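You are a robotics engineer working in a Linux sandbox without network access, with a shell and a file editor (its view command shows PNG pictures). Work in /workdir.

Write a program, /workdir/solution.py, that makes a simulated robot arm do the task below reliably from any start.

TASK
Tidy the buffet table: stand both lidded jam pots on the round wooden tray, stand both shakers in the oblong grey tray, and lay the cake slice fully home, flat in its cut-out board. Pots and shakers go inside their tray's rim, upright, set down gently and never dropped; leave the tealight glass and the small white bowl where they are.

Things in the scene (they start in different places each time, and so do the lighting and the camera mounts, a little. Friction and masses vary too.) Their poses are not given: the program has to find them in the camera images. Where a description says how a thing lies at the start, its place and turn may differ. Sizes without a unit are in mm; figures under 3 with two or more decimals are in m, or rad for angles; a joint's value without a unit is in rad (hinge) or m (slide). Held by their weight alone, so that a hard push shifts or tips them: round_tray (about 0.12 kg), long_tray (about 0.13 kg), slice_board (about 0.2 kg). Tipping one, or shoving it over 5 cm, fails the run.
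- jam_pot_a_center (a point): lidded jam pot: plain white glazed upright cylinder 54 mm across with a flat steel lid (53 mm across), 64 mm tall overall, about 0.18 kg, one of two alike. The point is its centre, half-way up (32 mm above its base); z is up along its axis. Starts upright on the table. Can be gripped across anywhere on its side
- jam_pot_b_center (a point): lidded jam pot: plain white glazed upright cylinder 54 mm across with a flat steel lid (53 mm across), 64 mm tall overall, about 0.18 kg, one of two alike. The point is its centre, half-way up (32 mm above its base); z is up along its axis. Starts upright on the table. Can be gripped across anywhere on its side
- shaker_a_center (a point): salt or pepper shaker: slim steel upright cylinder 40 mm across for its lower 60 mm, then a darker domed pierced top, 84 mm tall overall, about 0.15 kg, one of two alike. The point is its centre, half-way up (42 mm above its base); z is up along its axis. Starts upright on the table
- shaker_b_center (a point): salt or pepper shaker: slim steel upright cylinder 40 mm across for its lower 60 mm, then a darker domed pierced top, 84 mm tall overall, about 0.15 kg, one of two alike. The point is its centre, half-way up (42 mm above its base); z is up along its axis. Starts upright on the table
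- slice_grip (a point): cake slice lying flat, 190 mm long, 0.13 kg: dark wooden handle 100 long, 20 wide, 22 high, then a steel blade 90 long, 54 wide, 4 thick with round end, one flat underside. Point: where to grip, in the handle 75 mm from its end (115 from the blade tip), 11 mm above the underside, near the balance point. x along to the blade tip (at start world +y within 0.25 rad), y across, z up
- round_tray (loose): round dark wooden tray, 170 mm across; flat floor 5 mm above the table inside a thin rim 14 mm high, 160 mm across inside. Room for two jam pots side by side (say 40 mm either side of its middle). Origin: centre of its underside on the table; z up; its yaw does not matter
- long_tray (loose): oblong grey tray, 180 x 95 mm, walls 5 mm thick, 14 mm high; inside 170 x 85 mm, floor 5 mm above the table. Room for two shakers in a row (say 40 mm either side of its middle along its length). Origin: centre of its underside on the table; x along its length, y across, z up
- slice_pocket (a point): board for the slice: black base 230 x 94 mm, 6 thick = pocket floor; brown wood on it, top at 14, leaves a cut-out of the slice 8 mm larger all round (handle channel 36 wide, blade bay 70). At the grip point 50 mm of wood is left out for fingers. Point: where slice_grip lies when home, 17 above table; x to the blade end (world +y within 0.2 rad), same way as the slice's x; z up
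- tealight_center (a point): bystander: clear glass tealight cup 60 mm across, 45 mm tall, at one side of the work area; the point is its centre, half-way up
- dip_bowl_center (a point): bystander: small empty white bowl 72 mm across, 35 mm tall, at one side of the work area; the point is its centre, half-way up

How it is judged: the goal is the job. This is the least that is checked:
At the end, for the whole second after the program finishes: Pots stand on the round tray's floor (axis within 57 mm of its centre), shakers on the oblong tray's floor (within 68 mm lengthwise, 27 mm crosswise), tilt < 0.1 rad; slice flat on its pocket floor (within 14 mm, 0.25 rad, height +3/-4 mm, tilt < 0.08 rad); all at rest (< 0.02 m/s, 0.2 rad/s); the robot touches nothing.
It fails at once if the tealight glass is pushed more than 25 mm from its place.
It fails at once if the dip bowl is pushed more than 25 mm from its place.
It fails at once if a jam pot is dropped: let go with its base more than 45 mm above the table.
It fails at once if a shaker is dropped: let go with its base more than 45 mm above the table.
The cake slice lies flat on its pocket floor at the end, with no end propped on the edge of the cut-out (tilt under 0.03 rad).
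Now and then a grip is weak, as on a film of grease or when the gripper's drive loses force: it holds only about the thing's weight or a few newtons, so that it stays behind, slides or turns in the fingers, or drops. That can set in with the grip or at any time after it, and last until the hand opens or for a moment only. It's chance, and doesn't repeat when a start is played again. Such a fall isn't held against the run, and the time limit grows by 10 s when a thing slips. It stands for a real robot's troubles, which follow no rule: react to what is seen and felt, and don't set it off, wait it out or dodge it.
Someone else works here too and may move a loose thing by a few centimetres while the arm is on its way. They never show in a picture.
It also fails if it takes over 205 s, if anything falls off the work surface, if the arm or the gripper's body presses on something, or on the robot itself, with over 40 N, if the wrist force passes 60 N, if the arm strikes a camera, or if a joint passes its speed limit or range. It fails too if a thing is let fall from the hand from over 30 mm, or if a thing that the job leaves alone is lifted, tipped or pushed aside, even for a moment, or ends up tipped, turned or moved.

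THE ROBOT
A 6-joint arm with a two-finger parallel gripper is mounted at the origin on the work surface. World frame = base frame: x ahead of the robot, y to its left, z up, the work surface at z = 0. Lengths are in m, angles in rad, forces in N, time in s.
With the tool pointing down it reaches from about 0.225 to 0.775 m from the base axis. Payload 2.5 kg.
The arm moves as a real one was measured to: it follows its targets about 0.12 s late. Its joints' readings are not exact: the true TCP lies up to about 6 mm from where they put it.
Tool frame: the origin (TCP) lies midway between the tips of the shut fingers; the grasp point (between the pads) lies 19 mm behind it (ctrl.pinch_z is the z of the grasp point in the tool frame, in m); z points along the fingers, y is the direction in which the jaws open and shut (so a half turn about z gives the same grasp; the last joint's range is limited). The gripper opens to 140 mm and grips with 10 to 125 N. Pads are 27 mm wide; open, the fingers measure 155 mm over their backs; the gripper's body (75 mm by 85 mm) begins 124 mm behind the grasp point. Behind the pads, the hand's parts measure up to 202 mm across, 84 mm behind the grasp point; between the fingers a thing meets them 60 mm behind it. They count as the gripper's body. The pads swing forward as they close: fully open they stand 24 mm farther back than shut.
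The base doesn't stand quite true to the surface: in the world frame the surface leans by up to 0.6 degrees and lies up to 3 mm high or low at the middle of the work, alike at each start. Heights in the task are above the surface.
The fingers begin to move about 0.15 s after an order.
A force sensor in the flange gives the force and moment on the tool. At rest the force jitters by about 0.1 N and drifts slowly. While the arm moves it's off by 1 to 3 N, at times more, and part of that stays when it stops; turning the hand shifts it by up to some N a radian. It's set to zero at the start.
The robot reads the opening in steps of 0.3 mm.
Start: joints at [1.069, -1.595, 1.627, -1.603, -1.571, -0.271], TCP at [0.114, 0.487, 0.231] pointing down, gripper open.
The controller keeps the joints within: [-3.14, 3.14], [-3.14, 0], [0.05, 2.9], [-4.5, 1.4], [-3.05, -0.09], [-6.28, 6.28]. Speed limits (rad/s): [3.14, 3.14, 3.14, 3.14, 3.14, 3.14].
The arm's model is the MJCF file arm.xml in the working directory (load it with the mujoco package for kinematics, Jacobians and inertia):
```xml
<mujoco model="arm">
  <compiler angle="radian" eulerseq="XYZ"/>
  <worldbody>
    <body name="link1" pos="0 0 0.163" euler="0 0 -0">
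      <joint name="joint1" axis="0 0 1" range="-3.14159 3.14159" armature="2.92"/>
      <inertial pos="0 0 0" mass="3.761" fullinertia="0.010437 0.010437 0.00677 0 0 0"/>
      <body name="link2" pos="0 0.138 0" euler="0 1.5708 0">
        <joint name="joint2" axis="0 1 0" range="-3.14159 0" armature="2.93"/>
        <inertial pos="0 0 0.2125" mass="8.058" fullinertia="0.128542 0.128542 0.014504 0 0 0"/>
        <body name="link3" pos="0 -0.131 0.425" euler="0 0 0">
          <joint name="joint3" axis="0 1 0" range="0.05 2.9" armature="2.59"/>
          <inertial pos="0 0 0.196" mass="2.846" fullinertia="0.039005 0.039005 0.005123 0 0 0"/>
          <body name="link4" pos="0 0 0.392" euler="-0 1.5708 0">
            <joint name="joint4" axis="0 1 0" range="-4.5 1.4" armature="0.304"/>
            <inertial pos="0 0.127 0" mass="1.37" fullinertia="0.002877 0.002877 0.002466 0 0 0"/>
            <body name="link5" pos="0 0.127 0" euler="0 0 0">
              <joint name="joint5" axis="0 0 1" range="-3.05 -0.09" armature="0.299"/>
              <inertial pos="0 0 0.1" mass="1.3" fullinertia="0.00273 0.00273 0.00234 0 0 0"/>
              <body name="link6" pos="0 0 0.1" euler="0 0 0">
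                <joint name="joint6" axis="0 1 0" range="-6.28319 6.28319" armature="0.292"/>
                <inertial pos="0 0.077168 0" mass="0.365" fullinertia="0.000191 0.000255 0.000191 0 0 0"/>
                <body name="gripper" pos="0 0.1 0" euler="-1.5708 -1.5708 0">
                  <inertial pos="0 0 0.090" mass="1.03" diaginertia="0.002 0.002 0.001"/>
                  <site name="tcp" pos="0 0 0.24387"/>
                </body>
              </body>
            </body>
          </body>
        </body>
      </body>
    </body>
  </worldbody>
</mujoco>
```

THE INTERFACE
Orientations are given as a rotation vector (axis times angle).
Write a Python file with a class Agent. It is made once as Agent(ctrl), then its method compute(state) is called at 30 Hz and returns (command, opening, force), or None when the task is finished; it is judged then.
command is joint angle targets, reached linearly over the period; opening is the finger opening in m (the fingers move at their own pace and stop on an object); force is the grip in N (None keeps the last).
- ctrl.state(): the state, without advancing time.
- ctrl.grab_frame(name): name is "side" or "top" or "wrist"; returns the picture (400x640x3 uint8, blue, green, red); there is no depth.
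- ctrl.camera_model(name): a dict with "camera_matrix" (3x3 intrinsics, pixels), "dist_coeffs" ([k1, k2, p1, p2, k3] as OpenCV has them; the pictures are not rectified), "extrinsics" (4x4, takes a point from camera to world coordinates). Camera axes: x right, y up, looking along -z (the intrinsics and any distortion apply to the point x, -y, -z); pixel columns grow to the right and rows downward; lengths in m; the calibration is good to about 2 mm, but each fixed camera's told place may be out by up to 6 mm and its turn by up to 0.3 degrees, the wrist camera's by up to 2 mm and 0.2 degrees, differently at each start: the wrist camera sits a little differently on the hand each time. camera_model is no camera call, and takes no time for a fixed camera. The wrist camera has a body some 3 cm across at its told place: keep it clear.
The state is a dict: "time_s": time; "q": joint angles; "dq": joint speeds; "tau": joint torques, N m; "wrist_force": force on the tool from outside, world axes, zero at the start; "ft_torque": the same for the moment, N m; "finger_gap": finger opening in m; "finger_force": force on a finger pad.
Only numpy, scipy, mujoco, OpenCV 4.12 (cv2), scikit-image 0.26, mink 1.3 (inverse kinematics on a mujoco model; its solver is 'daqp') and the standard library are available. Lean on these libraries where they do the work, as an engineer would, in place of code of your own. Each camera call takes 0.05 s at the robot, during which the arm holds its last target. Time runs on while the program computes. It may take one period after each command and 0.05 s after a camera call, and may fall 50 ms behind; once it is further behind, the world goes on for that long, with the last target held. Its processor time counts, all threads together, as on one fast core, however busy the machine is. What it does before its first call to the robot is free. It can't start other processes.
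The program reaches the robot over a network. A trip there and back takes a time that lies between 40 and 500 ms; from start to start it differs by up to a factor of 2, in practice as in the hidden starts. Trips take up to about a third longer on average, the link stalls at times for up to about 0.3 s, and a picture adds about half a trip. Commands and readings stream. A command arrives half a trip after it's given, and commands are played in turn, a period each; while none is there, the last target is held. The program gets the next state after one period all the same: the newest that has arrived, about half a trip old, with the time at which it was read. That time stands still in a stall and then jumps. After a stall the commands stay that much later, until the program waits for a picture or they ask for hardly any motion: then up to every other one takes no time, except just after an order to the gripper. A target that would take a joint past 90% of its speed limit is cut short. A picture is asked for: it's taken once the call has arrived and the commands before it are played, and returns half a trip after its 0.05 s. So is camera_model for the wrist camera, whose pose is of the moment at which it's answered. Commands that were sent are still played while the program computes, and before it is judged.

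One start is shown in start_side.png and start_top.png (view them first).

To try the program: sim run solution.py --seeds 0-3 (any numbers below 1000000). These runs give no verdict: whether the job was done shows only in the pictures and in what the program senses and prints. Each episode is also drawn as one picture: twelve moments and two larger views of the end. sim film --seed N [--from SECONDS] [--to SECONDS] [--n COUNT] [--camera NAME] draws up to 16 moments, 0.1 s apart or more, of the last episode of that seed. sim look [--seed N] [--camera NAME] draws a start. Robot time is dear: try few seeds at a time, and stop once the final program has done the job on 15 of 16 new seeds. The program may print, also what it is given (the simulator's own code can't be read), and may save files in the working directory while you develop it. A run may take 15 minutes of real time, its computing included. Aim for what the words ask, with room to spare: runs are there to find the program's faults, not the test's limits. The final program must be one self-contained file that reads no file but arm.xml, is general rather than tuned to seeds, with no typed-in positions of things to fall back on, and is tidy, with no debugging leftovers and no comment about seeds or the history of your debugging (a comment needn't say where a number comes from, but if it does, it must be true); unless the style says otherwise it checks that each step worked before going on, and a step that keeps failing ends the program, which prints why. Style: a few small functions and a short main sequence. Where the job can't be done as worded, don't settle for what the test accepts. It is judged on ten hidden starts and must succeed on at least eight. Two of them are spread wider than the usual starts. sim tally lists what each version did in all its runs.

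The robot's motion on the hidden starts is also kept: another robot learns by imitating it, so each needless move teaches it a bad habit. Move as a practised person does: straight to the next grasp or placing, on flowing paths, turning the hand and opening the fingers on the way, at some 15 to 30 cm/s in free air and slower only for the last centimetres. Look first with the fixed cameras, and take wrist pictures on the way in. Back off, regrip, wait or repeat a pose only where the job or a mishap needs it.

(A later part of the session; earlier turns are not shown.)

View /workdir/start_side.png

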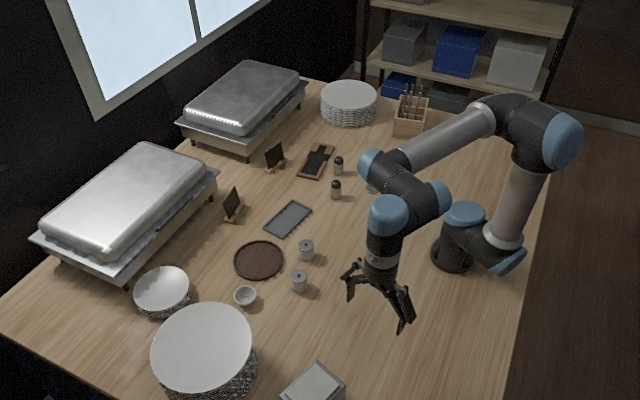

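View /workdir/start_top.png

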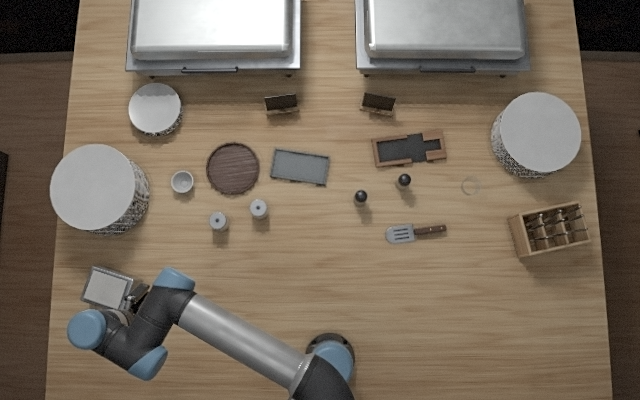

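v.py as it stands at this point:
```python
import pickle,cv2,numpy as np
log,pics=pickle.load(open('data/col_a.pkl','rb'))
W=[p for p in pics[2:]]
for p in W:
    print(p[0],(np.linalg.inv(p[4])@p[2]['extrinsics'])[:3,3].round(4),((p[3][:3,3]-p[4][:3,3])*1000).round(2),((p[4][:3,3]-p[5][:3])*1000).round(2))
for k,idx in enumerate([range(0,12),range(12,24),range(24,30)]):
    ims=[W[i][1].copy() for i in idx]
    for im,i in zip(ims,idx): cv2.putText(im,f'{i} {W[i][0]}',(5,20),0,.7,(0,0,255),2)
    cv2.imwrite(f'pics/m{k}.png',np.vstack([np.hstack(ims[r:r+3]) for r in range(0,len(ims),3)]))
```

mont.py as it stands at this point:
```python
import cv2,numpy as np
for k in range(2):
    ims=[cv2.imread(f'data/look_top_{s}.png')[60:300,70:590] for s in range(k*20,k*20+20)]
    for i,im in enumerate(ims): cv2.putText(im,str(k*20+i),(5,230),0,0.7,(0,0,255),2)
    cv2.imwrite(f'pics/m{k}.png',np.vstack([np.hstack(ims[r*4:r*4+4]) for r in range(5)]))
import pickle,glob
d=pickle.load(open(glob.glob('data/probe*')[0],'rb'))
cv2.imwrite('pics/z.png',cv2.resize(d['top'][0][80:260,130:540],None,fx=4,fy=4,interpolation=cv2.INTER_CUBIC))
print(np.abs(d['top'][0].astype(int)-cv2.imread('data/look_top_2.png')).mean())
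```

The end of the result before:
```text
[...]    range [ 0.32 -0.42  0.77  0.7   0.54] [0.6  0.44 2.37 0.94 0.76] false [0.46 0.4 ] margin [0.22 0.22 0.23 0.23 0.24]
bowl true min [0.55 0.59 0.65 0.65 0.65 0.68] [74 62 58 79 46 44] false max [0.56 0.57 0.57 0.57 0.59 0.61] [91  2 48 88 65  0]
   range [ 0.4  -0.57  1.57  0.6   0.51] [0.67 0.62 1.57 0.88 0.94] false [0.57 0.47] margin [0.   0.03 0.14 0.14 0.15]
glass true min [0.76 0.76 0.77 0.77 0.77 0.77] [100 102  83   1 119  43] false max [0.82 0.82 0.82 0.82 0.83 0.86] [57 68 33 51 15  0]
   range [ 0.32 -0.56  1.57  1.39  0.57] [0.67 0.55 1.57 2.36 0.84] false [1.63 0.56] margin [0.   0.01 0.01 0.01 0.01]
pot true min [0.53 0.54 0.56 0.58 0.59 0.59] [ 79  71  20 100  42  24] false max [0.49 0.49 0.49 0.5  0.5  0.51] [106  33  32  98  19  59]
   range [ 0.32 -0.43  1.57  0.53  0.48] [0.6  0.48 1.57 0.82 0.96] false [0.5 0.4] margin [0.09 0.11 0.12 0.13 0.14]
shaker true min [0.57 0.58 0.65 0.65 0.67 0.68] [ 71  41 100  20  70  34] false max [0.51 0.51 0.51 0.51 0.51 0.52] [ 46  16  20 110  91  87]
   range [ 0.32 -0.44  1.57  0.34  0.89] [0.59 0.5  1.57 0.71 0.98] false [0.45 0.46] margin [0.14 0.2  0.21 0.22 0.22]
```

```bash
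cd /workdir; cat > solution.py <<'E'
"""Tidy the buffet table: jam pots onto the round tray, shakers into the oblong tray, slice into its board.

The top camera finds everything, a wrist picture on the way in fixes each grasp and placing, and
each thing is set down by touch. A pose is (x, y, z, yaw, pitch) with z up; a thing's origin is on
its underside, the hand's is the TCP, with x towards the wrist camera and the jaws along y.
"""
from dataclasses import dataclass

import cv2
import mink
import mujoco
import numpy as np
from scipy.optimize import least_squares

MM = 1e-3
DT = 1 / 30
ALONG = np.pi / 2                   # yaw about which the slice, its board and the oblong tray lie
AREA = (0.22, -0.62), (0.76, 0.62)  # corners of the searched part of the table
FAST, BRISK, NEAR, SLOW, CREEP = 0.28, 0.2, 0.06, 0.015, 0.005  # m/s
TURN_SPEED = 1.2                    # rad/s
CLEAR = 0.105                       # height that passes over everything in the work area
GRIP_FORCE = 15
TOUCH_FORCE = 5
TRIES = 5


class Mishap(Exception):
    """A step did not work."""


# ---------------------------------------------------------------- shapes

def frame(pose):
    (cy, cp), (sy, sp) = np.cos(pose[3:]), np.sin(pose[3:])
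    return np.array([[cy * cp, -sy, cy * sp, pose[0]], [sy * cp, cy, sy * sp, pose[1]],
                     [-sp, 0, cp, pose[2]], [0, 0, 0, 1]])


def apply(matrix, points):
    return points @ matrix[:3, :3].T + matrix[:3, 3]


def shifted(pose, x=0.0, y=0.0, z=0.0):
    """The pose moved along its own axes."""
    return np.r_[apply(frame(pose), np.array([x, y, z])), pose[3:]]


def at_height(pose, z):
    return np.r_[pose[:2], z, pose[3:]]


def distance(a, b):
    return np.hypot(*(a[:2] - b[:2]))


def disc(radius):
    angles = np.linspace(0, 2 * np.pi, 36, endpoint=False)
    return radius * MM * np.c_[np.cos(angles), np.sin(angles)]


def mirrored(*half):
    half = np.array(half) * MM
    return np.vstack([half * [1, -1], half[::-1]])


def box(x0, x1, half_width):
    return mirrored((x0, half_width), (x1, half_width))


def prism(outline, z0, z1):
    return np.vstack([np.c_[outline, np.full(len(outline), z * MM)] for z in (z0, z1)])


def edge(outline, z):
    """Points some 5 mm apart along an outline, each followed by its normal."""
    rows = []
    for start, side in zip(outline, np.roll(outline, -1, 0) - outline):
        length = np.hypot(*side)
        count = max(1, round(length / 0.005))
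        rows += [[*(start + side * (i + 0.5) / count), z * MM, side[1] / length, -side[0] / length, 0]
                 for i in range(count)]
    return rows


@dataclass(eq=False)
class Kind:
    name: str
    patches: list       # look from above, in painting order: (outline, greyness, darkness)
    edges: list
    solids: list        # convex parts that hide or block other things
    turn: float = 0.0   # range of its yaw about ALONG; 0 for round things
    width: float = 0.0  # across the jaws
    grip_z: float = 0.0  # fingertips above its underside when gripped
    floor: float = 0.0  # height at which things rest in it

    def __post_init__(self):
        self.edges = np.array(self.edges)
        self.level = self.edges[:, 2].mean()
        self.radius = max(np.hypot(*outline.T).max() for outline, _, _ in self.patches)


POCKET = mirrored((-83, 18), (-25, 18), (-25, 47), (25, 47), (25, 35), (123, 35))
BLADE = mirrored((25, 27), *[(88 + 27 * np.sin(a), 27 * np.cos(a)) for a in np.linspace(0, 1.47, 8)])
HANDLE = box(-75, 25, 10)

ROUND_TRAY = Kind("round tray", [(disc(100), 0, 0), (disc(85), 0.1, 0.8)], edge(disc(85), 14), [], floor=0.005)
LONG_TRAY = Kind("oblong tray", [(box(-105, 105, 62), 0, 0), (box(-90, 90, 47.5), 1, 0.1)],
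                 edge(box(-90, 90, 47.5), 14) + edge(box(-85, 85, 42.5), 14), [], turn=0.6, floor=0.005)
BOARD = Kind("board", [(box(-105, 145, 57), 0, 0), (box(-95, 135, 47), 0, 0.3), (POCKET, 1, 0.9)],
             edge(POCKET, 14) + edge(box(-95, 135, 47), 14), [], turn=0.6, floor=0.006)
SLICE = Kind("cake slice", [(box(-88, 40, 24), 0, 0), (box(12, 127, 40), 0, 0), (BLADE, 1, 0), (HANDLE, 0.1, 0.8)],
             edge(BLADE, 4) + edge(HANDLE, 20), [prism(BLADE, 0, 4), prism(HANDLE, 0, 22)],
             turn=1.3, width=0.020, grip_z=0.007)
POT = Kind("jam pot", [(disc(40), 0, 0), (disc(27), 1, 0), (disc(6), 1, 0.8)],
           edge(disc(26.5), 63) + edge(disc(6), 64)[::3], [prism(disc(27), 0, 64)], width=0.054, grip_z=0.022)
SHAKER = Kind("shaker", [(disc(30), 0, 0), (disc(20), 0.5, 1), (disc(14), 0.9, 1)],
              edge(disc(19.5), 64), [prism(disc(20), 0, 80)], width=0.040, grip_z=0.024)
BOWL = Kind("bowl", [(disc(48), 0, 0), (disc(36), 1, 0)], edge(disc(36), 35), [prism(disc(36), 0, 35)], width=0.072)
GLASS = Kind("tealight glass", [(disc(42), 0, 0), (disc(31), 0.3, 0), (disc(25), 0.1, 0)],
             edge(disc(30), 45), [prism(disc(30), 0, 45)], width=0.060)
HOME = {POT: ROUND_TRAY, SHAKER: LONG_TRAY, SLICE: BOARD}


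@dataclass(eq=False)
class Thing:
    kind: Kind
    pose: np.ndarray
    done: bool = False

    def solids(self):
        return [apply(frame(self.pose), solid) for solid in self.kind.solids]


def finger_solids(pose, gap):
    """Convex parts around the two fingers and the palm."""
    y = gap / 2 / MM
    pad = prism(box(-14, 14, 4), 0, 68) + [0, (y + 4) * MM, 0]
    links = MM * np.array([(x, *yz) for x in (-19, 19) for yz in
                           [(y + 3, 60), (y + 38, 68), (70, 145), (15, 145)]])
    parts = [pad, links, pad * [1, -1, 1], links * [1, -1, 1], prism(box(-38, 38, 45), 140, 160)]
    return [apply(frame(pose), part) for part in parts]


# ---------------------------------------------------------------- vision

def sample(image, pixels):
    return cv2.remap(image, pixels.astype(np.float32), None, cv2.INTER_LINEAR)


def tones(log):
    """How much greyer and how much darker than the table around it each pixel is, 0 to 1."""
    small = cv2.resize(log, None, fx=1 / 8, fy=1 / 8, interpolation=cv2.INTER_AREA)
    warmth, light = small[..., 2] - small[..., 0], small[..., 1]
    middle = np.s_[6:30, 20:60]
    wood = ((abs(warmth / np.percentile(warmth[middle], 65) - 1) < 0.3)
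            & (light > np.percentile(light[middle], 60) - 0.4)).astype(np.float32) + 1e-4
    table = cv2.GaussianBlur(small * wood[..., None], (0, 0), 4) / cv2.GaussianBlur(wood, (0, 0), 4)[..., None]
    table = cv2.resize(table, log.shape[1::-1])
    grey = 1 - (log[..., 2] - log[..., 0]) / np.maximum(table[..., 2] - table[..., 0], 0.15)
    return np.clip(np.dstack([grey, (table[..., 1] - log[..., 1]) / 0.7]), 0, 1)


def templates(kind, yaw, step, half):
    """A kind's tones and edge directions from above; a perfect match correlates to 1 with each."""
    size, turn = 2 * half + 1, frame([0, 0, 0, yaw, 0])[:2, :2].T
    canvas = np.zeros((4 * size, 4 * size, 3), np.float32)
    for outline, grey, dark in kind.patches:
        cv2.fillPoly(canvas, [np.int32((outline @ turn / step + half) * 4 + 2)], (grey, dark, 1))
    tone, cover = np.dsplit(cv2.resize(canvas, (size, size), interpolation=cv2.INTER_AREA), [2])
    tone = tone - cover * tone.sum((0, 1)) / cover.sum()
    lines = np.zeros((size, size), complex)
    cols, rows = np.int32(kind.edges[:, :2] @ turn / step + half + 0.5).T
    np.add.at(lines, (rows, cols), (kind.edges[:, 3:5] @ turn @ [1, 1j]) ** 2 / len(rows))
    return tone / (tone ** 2).sum(), np.float32(np.dstack([lines.real, lines.imag]))


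class Picture:
    def __init__(self, image, camera, step):
        self.camera, self.step = camera, step
        self.to_camera = np.diag([1, -1, -1, 1]) @ np.linalg.inv(camera["extrinsics"])
        self.log = np.log(np.float32(image) + 10)
        self.tones = tones(self.log)
        self.visible = np.ones(image.shape[:2], np.float32)

    def pixels(self, points):
        points = apply(self.to_camera, points)
        flat = points[..., :2] / points[..., 2:]
        flat *= 1 + self.camera["dist_coeffs"][0] * (flat ** 2).sum(-1, keepdims=True)
        matrix = self.camera["camera_matrix"]
        return flat * np.diag(matrix)[:2] + matrix[:2, 2]

    def hide(self, solids):
        for solid in solids:
            hull = cv2.convexHull(np.int32(self.pixels(solid) + 0.5))
            cv2.fillConvexPoly(self.visible, hull, 0)

    def from_above(self, low, high, z):
        """Tones and edge directions (as doubled angles) in a level plane."""
        xs, ys = (np.arange(a, b, self.step) for a, b in zip(low, high))
        pixels = self.pixels(np.dstack(np.broadcast_arrays(xs, ys[:, None], z)))
        log = sample(self.log, pixels)
        visible = cv2.erode(sample(self.visible, pixels), None)[..., None]
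        lines = (((cv2.Sobel(log, -1, 1, 0) + 1j * cv2.Sobel(log, -1, 0, 1)) / 8) ** 2).mean(2)
        lines /= abs(lines) + 0.035 ** 2
        return sample(self.tones, pixels) * visible, np.float32(np.dstack([lines.real, lines.imag])) * visible

    def search(self, kind, low, high, yaws, taken=()):
        """Best match in a rectangle of the table, away from the things taken: (pose, score 0 to 1)."""
        half = int(kind.radius / self.step) + 1
        views = self.from_above(np.subtract(low, half * self.step), np.add(high, half * self.step), kind.level)
        scores = []
        for yaw in yaws:
            tone, line = (cv2.matchTemplate(view, template, cv2.TM_CCORR)
                          for view, template in zip(views, templates(kind, yaw, self.step, half)))
            scores.append(np.sqrt(np.clip(np.minimum(tone, 2.2 - tone), 0, 1) * np.clip(line, 0, 1)))
        scores = np.array(scores)
        ys, xs = np.indices(scores.shape[1:]) * self.step + np.array(low)[::-1, None, None]
        for other in taken:
            scores[:, np.hypot(xs - other.pose[0], ys - other.pose[1]) < 0.04] = 0
        turn, row, col = np.unravel_index(scores.argmax(), scores.shape)
        return np.array([xs[row, col], ys[row, col], 0, yaws[turn], 0]), scores.max()

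    def fit(self, kind, guess, spread):
        """Fit a kind's edges, from a guess good to about spread: (pose, share of visible edges found)."""
        pose, points = guess, kind.edges[:, :3]
        for reach in (4, 3, 2):
            pixels = self.pixels(apply(frame(pose), points))
            normals = self.pixels(apply(frame(pose), points + MM * kind.edges[:, 3:])) - pixels
            normals /= np.linalg.norm(normals, axis=1, keepdims=True)
            offsets = np.arange(-reach - 0.5, reach + 0.6, 0.25)
            rays = pixels[:, None] + offsets[:, None] * normals[:, None]
            profile = sample(self.log, rays)
            slope = np.linalg.norm(profile[:, 4:] - profile[:, :-4], axis=2)
            best = (slope * np.exp(-(offsets[2:-2] / reach) ** 2)).argmax(1)
            targets = pixels + offsets[best + 2, None] * normals
            visible = sample(self.visible, rays).min(1) > 0.99
            strong = visible & (slope.max(1) > 0.07)

            def misses(change):
                found = self.pixels(apply(frame(guess + change * spread), points))
                return np.r_[((found - targets) * normals).sum(1)[strong], change / 2]

            result = least_squares(misses, np.zeros(5), loss="soft_l1", f_scale=0.5, max_nfev=6)
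            pose = guess + result.x * spread
        return pose, (abs(result.fun[:-5]) < 1).sum() / max(visible.sum(), len(points) / 4)
E
cat > t1.py <<'E'
from solution import *
import pickle,time
cv2.setNumThreads(1); np.set_printoptions(precision=4,suppress=True,linewidth=150)
log,pics=pickle.load(open('data/col_a.pkl','rb'))
K=dict(pot=POT,shaker=SHAKER,slice=SLICE,round=ROUND_TRAY,long=LONG_TRAY,board=BOARD)
ims=[];held=None
for tag,im,cam,_,T,pose,st in pics[2:]:
    k,ph=tag.split(); kind=K[k]; hand=np.r_[T[:3,3],pose[3],0]
    t=time.time(); pic=Picture(im,cam,.0025); pic.hide(finger_solids(hand,st['finger_gap']))
    if ph=='gripped': held=kind; dz=hand[2]
    if ph in('gripped','released'):
        p,q=pic.fit(kind,shifted(hand,z=-dz),np.array([.005,.005,.005,.05,1e-6])); sc=0; p0=hand
    else:
        if kind.floor: pic.hide(Thing(held,shifted(hand,z=-dz)).solids())
        p0,sc=pic.search(kind,hand[:2]-.1,hand[:2]+.1,hand[3]+(np.arange(-.4,.41,.08) if kind.turn else np.zeros(1)))
        p,q=pic.fit(kind,p0,np.array([.005,.005,.005,.05 if kind.turn else 1e-6,1e-6]))
    print(tag.ljust(16),p0[:4],round(sc,2),p[:4],round(q,2),round(time.time()-t,3))
    v=im.copy(); v[pic.visible<.5,2]+=60
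    for u in pic.pixels(apply(frame(p),kind.edges[:,:3])): v[int(np.clip(u[1]+.5,0,399)),int(u[0]+.5)]=(0,255,0)
    ims.append(v)
cv2.imwrite('pics/z.png',np.vstack([np.hstack([ims[i] for i in r]) for r in [(1,4,5),(13,16,17),(25,27,29)]]))
E
python t1.py
```

View /workdir/pics/z.png

```text
pot far          [ 0.532  -0.07    0.      1.5708] 0.67 [ 0.5333 -0.0731 -0.0124  1.5708] 0.98 0.057
pot hover        [ 0.5345 -0.07    0.      1.5708] 0.68 [ 0.5325 -0.0737 -0.0104  1.5708] 1.0 0.022
pot gripped      [ 0.5322 -0.0601  0.0252  1.5708] 0 [ 0.5336 -0.0591  0.003   1.5737] 0.37 0.014
round far        [0.6299 0.3    0.     1.5708] 0.3 [0.6271 0.2989 0.0011 1.5708] 0.72 0.026
round hover      [0.6274 0.3    0.     1.5708] 0.16 [ 0.6273  0.2977 -0.0086  1.5708] 0.86 0.027
pot released     [0.625  0.345  0.0326 1.5708] 0 [0.6265 0.3467 0.0115 1.5762] 0.55 0.015
pot far          [0.373  0.2925 0.     1.5708] 0.72 [ 0.3734  0.291  -0.0118  1.5708] 1.0 0.022
pot hover        [0.3755 0.295  0.     1.5708] 0.71 [ 0.3746  0.2904 -0.0113  1.5708] 0.98 0.021
pot gripped      [0.3733 0.3001 0.0253 1.5708] 0 [ 0.3711  0.2957 -0.0117  1.5624] 0.65 0.018
round far        [0.6273 0.295  0.     1.5708] 0.41 [ 0.6274  0.2946 -0.0026  1.5708] 0.72 0.036
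round hover      [0.6273 0.2975 0.     1.5708] 0.48 [ 0.6279  0.2983 -0.0021  1.5708] 0.61 0.04
pot released     [0.625  0.265  0.0319 1.5708] 0 [ 0.6231  0.2589 -0.0117  1.524 ] 0.64 0.025
shaker far       [0.426  0.17   0.     1.5708] 0.73 [0.4244 0.1707 0.0038 1.5708] 1.0 0.034
shaker hover     [0.426  0.17   0.     1.5708] 0.75 [0.4258 0.1733 0.0106 1.5708] 1.0 0.034
shaker gripped   [0.4212 0.18   0.0252 1.5708] 0 [ 0.4225  0.1795 -0.0007  1.5698] 0.56 0.022
long far         [ 0.6333 -0.2987  0.      1.3708] 0.41 [ 0.6335 -0.3     0.0003  1.3723] 0.87 0.139
long hover       [ 0.6354 -0.2982  0.      1.3708] 0.19 [ 0.6346 -0.2995 -0.0069  1.3796] 0.85 0.139
shaker released  [ 0.643  -0.2508  0.0307  1.3708] 0 [ 0.6439 -0.2507  0.0031  1.3845] 0.59 0.026
shaker far       [ 0.3555 -0.241   0.      1.5708] 0.76 [ 0.3553 -0.2385  0.0038  1.5708] 1.0 0.029
shaker hover     [ 0.3555 -0.241   0.      1.5708] 0.76 [ 0.3575 -0.2363  0.0111  1.5708] 0.97 0.031
shaker gripped   [ 0.3581 -0.2311  0.0251  1.5708] 0 [ 0.3599 -0.2292  0.0025  1.5706] 0.89 0.023
long far         [ 0.6324 -0.2996  0.      1.3708] 0.71 [ 0.6333 -0.3012 -0.0008  1.3839] 0.94 0.115
long hover       [ 0.6294 -0.2991  0.      1.3708] 0.49 [ 0.6295 -0.3011 -0.0004  1.3845] 0.86 0.144
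shaker released  [ 0.6271 -0.3292  0.0319  1.3708] 0 [ 0.6279 -0.3297  0.0017  1.359 ] 0.77 0.023
slice far        [ 0.4366 -0.356   0.      1.0508] 0.67 [ 0.4377 -0.3566 -0.002   1.0296] 0.98 0.151
slice hover      [ 0.4375 -0.355   0.      1.0508] 0.65 [ 0.4383 -0.3571 -0.0022  1.0341] 0.99 0.165
slice gripped    [ 0.4351 -0.3452  0.0082  0.9708] 0 [ 0.4346 -0.3483  0.0007  0.9792] 0.66 0.026
board far        [ 0.6882 -0.0468  0.      1.6708] 0.49 [ 0.688  -0.0473  0.0039  1.6711] 0.83 0.198
board hover      [ 0.6874 -0.035   0.      1.6708] 0.13 [ 0.6881 -0.0353  0.0027  1.6802] 0.8 0.196
slice released   [ 0.685  -0.04    0.0164  1.6708] 0 [ 0.6863 -0.0402  0.0102  1.6697] 0.81 0.032
```

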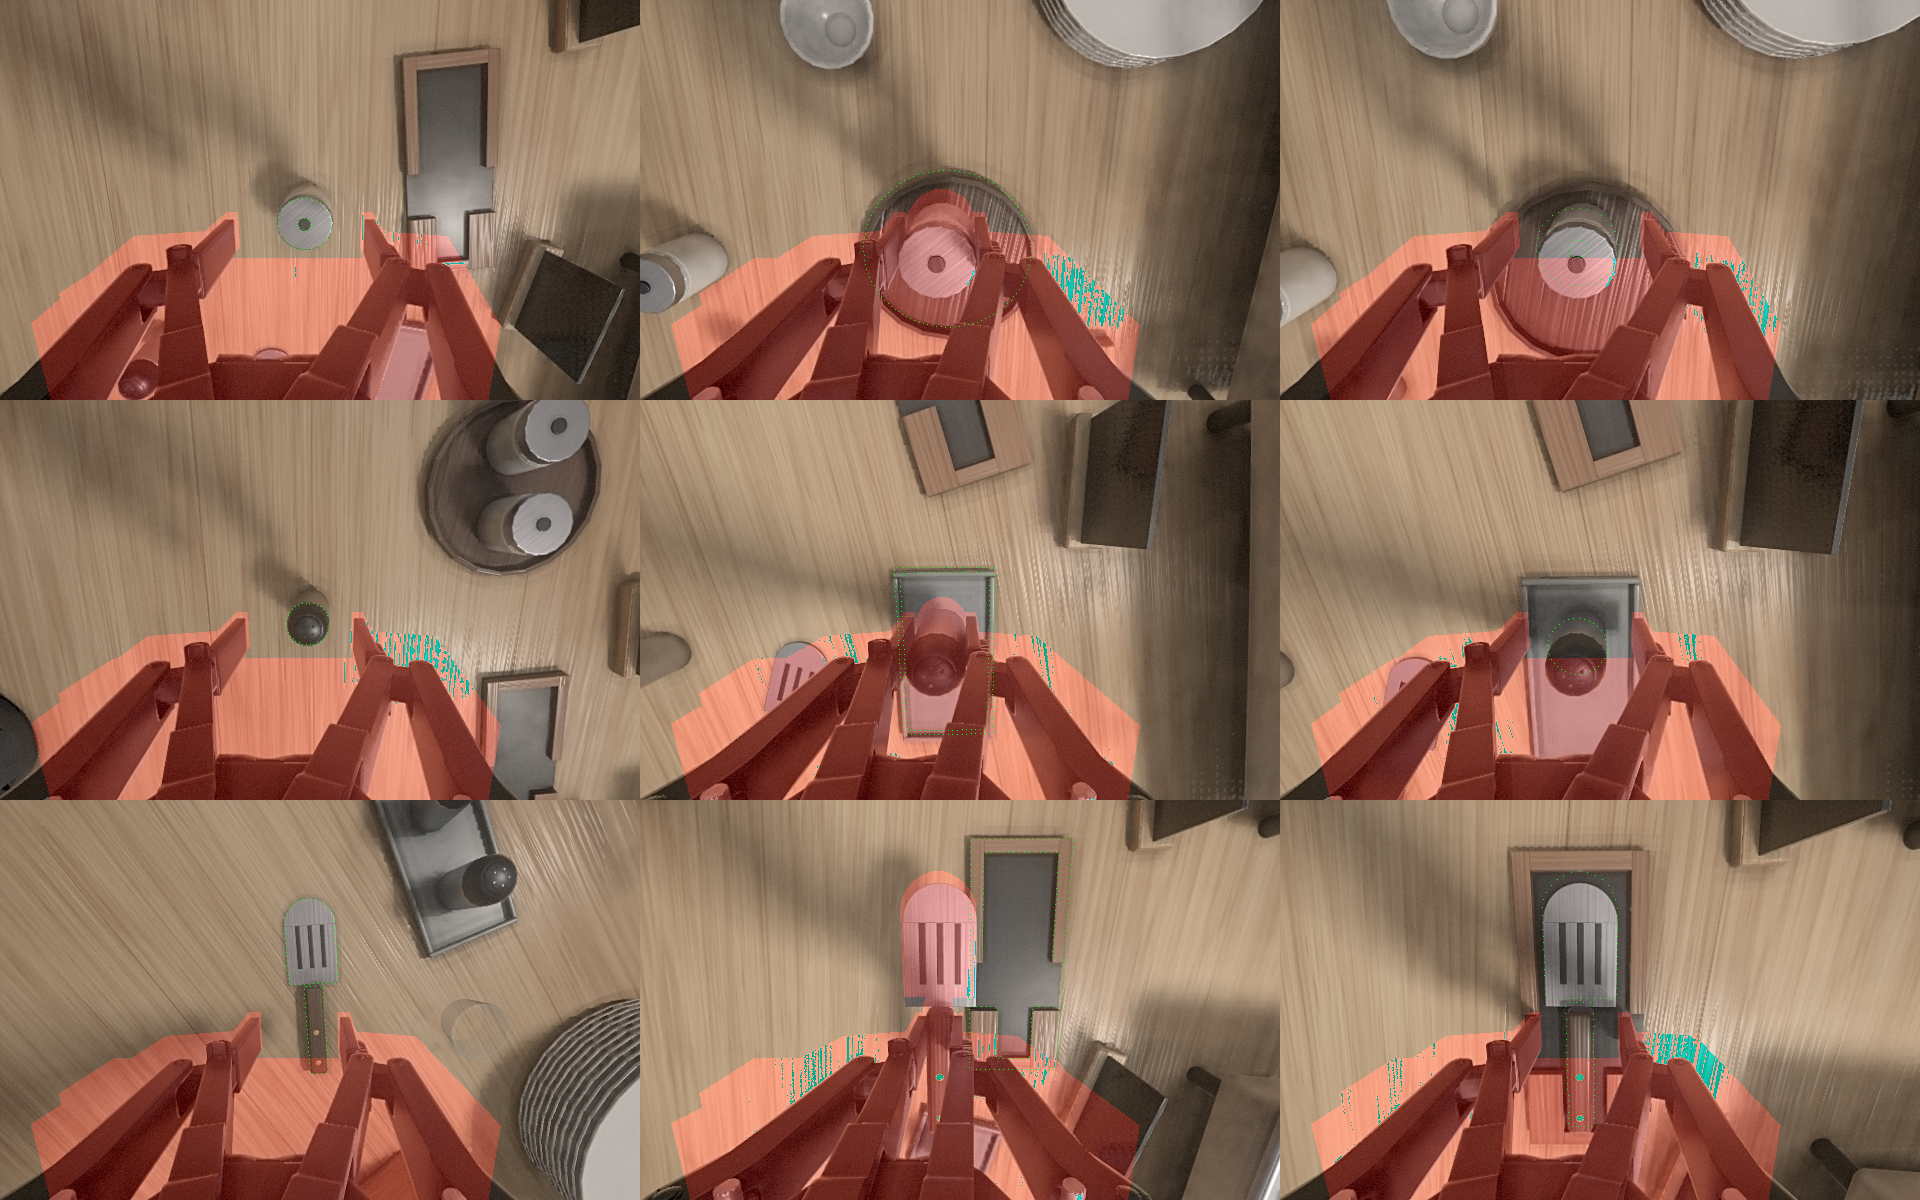

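```bash
cd /workdir; cat > t2.py <<'E'
from solution import *
import pickle
np.set_printoptions(precision=4,suppress=True,linewidth=150)
log,pics=pickle.load(open('data/col_a.pkl','rb'));W=pics[2:]
crops=[(3,70,170,180,280),(12,480,30,600,150),(14,520,40,640,160),(15,25,180,145,300),(19,530,180,640,290),(26,500,0,640,140),(23,230,80,370,220),(17,230,190,370,330)]
cv2.imwrite('pics/z.png',np.vstack([np.hstack([cv2.resize(W[i][1][y0:y1,x0:x1],(480,480),interpolation=cv2.INTER_CUBIC) for i,x0,y0,x1,y1 in crops[r:r+4]]) for r in (0,4)]))
def tri(kind,idx,xy,z0):
    A=[];b=[];O=[]
    for i in idx:
        tag,im,cam,_,T,pose,st=W[i]; pic=Picture(im,cam,.0015); pic.log=np.float32(im)/120
        p,sc=Picture(im,cam,.0015).search(kind,np.array(xy)-.03,np.array(xy)+.03,[0.])
        for _ in range(2): p,q=pic.fit(kind,p,np.array([.01,.01,.02,1e-6,1e-6]))
        c=cam['extrinsics'][:3,3]; P=p[:3]+[0,0,kind.level]; d=(P-c)/np.linalg.norm(P-c); M=np.eye(3)-np.outer(d,d); A.append(M); b.append(M@c); O.append((c,np.linalg.norm(P-c),M)); print('  ',i,P,round(q,2))
    X=np.linalg.lstsq(np.vstack(A),np.hstack(b),rcond=None)[0]; print(kind.name,X,'scale',np.array([np.linalg.norm(X-c)/l for c,l,M in O]),'res',np.array([np.linalg.norm(M@(X-c)) for c,l,M in O]))
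LID=Kind('lid',POT.patches,edge(disc(26.5),60),[]); KN=Kind('knob',POT.patches,edge(disc(6),60),[])
for K in LID,KN:
    tri(K,[5,6,7,9,10,11],(.625,.34),0); tri(K,[3,6,7],(.373,.29),0); tri(K,[11,12,13],(.625,.26),0)
tri(SHAKER,[15,18,19],(.357,-.238),0); tri(SHAKER,[17,21,22,23,24,25],(.643,-.26),0)
S=Kind('bl',SLICE.patches,edge(BLADE,4),[])
for i in (18,21,22,24,25):
    tag,im,cam,_,T,pose,st=W[i]; pic=Picture(im,cam,.0015); pic.log=np.float32(im)/120;pic.hide(finger_solids(np.r_[T[:3,3],pose[3],0],st['finger_gap'])[:4])
    for K in S,SLICE: print(i,pic.fit(K,np.array([.438,-.357,0,1.03,0]),np.array([.01,.01,.02,.1,1e-6])))
E
python t2.py
```

View /workdir/pics/z.png

```text
   5 [0.625  0.3309 0.0633] 1.0
   6 [0.6329 0.3343 0.0585] 0.97
   7 [0.6336 0.3341 0.0605] 1.0
   9 [0.6269 0.3354 0.0619] 1.0
   10 [0.6247 0.3342 0.0655] 1.0
   11 [0.6247 0.3342 0.0663] 0.97
lid [0.6251 0.3345 0.0691] scale [0.9687 0.967  0.9675 0.9723 0.9844 0.9853] res [0.001  0.0013 0.0012 0.0003 0.0003 0.0003]
   3 [0.3721 0.2911 0.0602] 0.92
   6 [0.3735 0.2909 0.0505] 1.0
   7 [0.3747 0.2901 0.0509] 1.0
lid [0.3743 0.293  0.0629] scale [0.9889 0.9594 0.9587] res [0.0008 0.001  0.0012]
   11 [0.625  0.256  0.0639] 1.0
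   12 [0.6293 0.2602 0.0614] 1.0
   13 [0.6305 0.26   0.0618] 1.0
lid [0.625  0.2592 0.069 ] scale [0.972  0.976  0.9729] res [0.001  0.001  0.0008]
   5 [0.6259 0.3363 0.0766] 1.0
   6 [0.6139 0.3355 0.0813] 1.0
   7 [0.6159 0.3375 0.0818] 1.0
   9 [0.625  0.3347 0.0721] 1.0
   10 [0.6252 0.3343 0.0695] 1.0
   11 [0.6252 0.3343 0.0711] 1.0
knob [0.6252 0.3347 0.0705] scale [1.0308 1.0424 1.0435 1.0061 0.9955 1.0028] res [0.0011 0.0013 0.0013 0.0002 0.0003 0.0004]
   3 [0.3834 0.297  0.0766] 1.0
   6 [0.373  0.2928 0.0622] 1.0
   7 [0.3748 0.2939 0.065 ] 1.0
knob [0.3738 0.2929 0.0638] scale [1.0507 0.9946 1.0052] res [0.0007 0.0009 0.0011]
   11 [0.6257 0.2606 0.0756] 1.0
   12 [0.615  0.2581 0.0826] 1.0
   13 [0.622  0.2601 0.0753] 1.0
knob [0.6248 0.2594 0.0707] scale [1.0254 1.0456 1.0168] res [0.0011 0.0009 0.0008]
   15 [ 0.3458 -0.2421  0.0641] 0.75
   18 [ 0.3553 -0.2382  0.0705] 1.0
   19 [ 0.3577 -0.2358  0.0772] 0.92
shaker [ 0.3563 -0.2382  0.0739] scale [0.96   0.9883 1.0148] res [0.0021 0.0012 0.0018]
   17 [ 0.6397 -0.2633  0.0719] 0.72
   21 [ 0.6402 -0.2593  0.0771] 0.94
   22 [ 0.6415 -0.2596  0.0712] 1.0
   23 [ 0.6412 -0.2596  0.0736] 0.94
   24 [ 0.6625 -0.275   0.064 ] 0.0
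   25 [ 0.6202 -0.2615  0.0568] 0.67
shaker [ 0.6391 -0.2635  0.0692] scale [1.0126 1.0286 1.0099 1.0251 0.9551 0.9915] res [0.001  0.0053 0.0044 0.0042 0.0207 0.0225]
18 (array([ 0.439 , -0.3568, -0.0025,  1.0321, -0.    ]), np.float64(1.0))
18 (array([ 0.439 , -0.3568, -0.0025,  1.0321, -0.    ]), np.float64(1.0))
21 (array([ 0.4395, -0.3568,  0.0028,  1.0303,  0.    ]), np.float64(0.9807692307692307))
21 (array([ 0.44  , -0.3573,  0.0032,  1.0379, -0.    ]), np.float64(0.9375))
22 (array([ 0.4404, -0.3569,  0.0031,  1.0326,  0.    ]), np.float64(1.0))
22 (array([ 0.4411, -0.3574,  0.0031,  1.0441, -0.    ]), np.float64(1.0))
24 (array([ 0.4377, -0.3566, -0.0017,  1.029 ,  0.    ]), np.float64(1.0))
24 (array([ 0.4378, -0.3564, -0.0027,  1.0288,  0.    ]), np.float64(0.9560439560439561))
25 (array([ 0.4387, -0.357 , -0.0026,  1.0334,  0.    ]), np.float64(1.0))
25 (array([ 0.4384, -0.3569, -0.0019,  1.0306,  0.    ]), np.float64(1.0))
```

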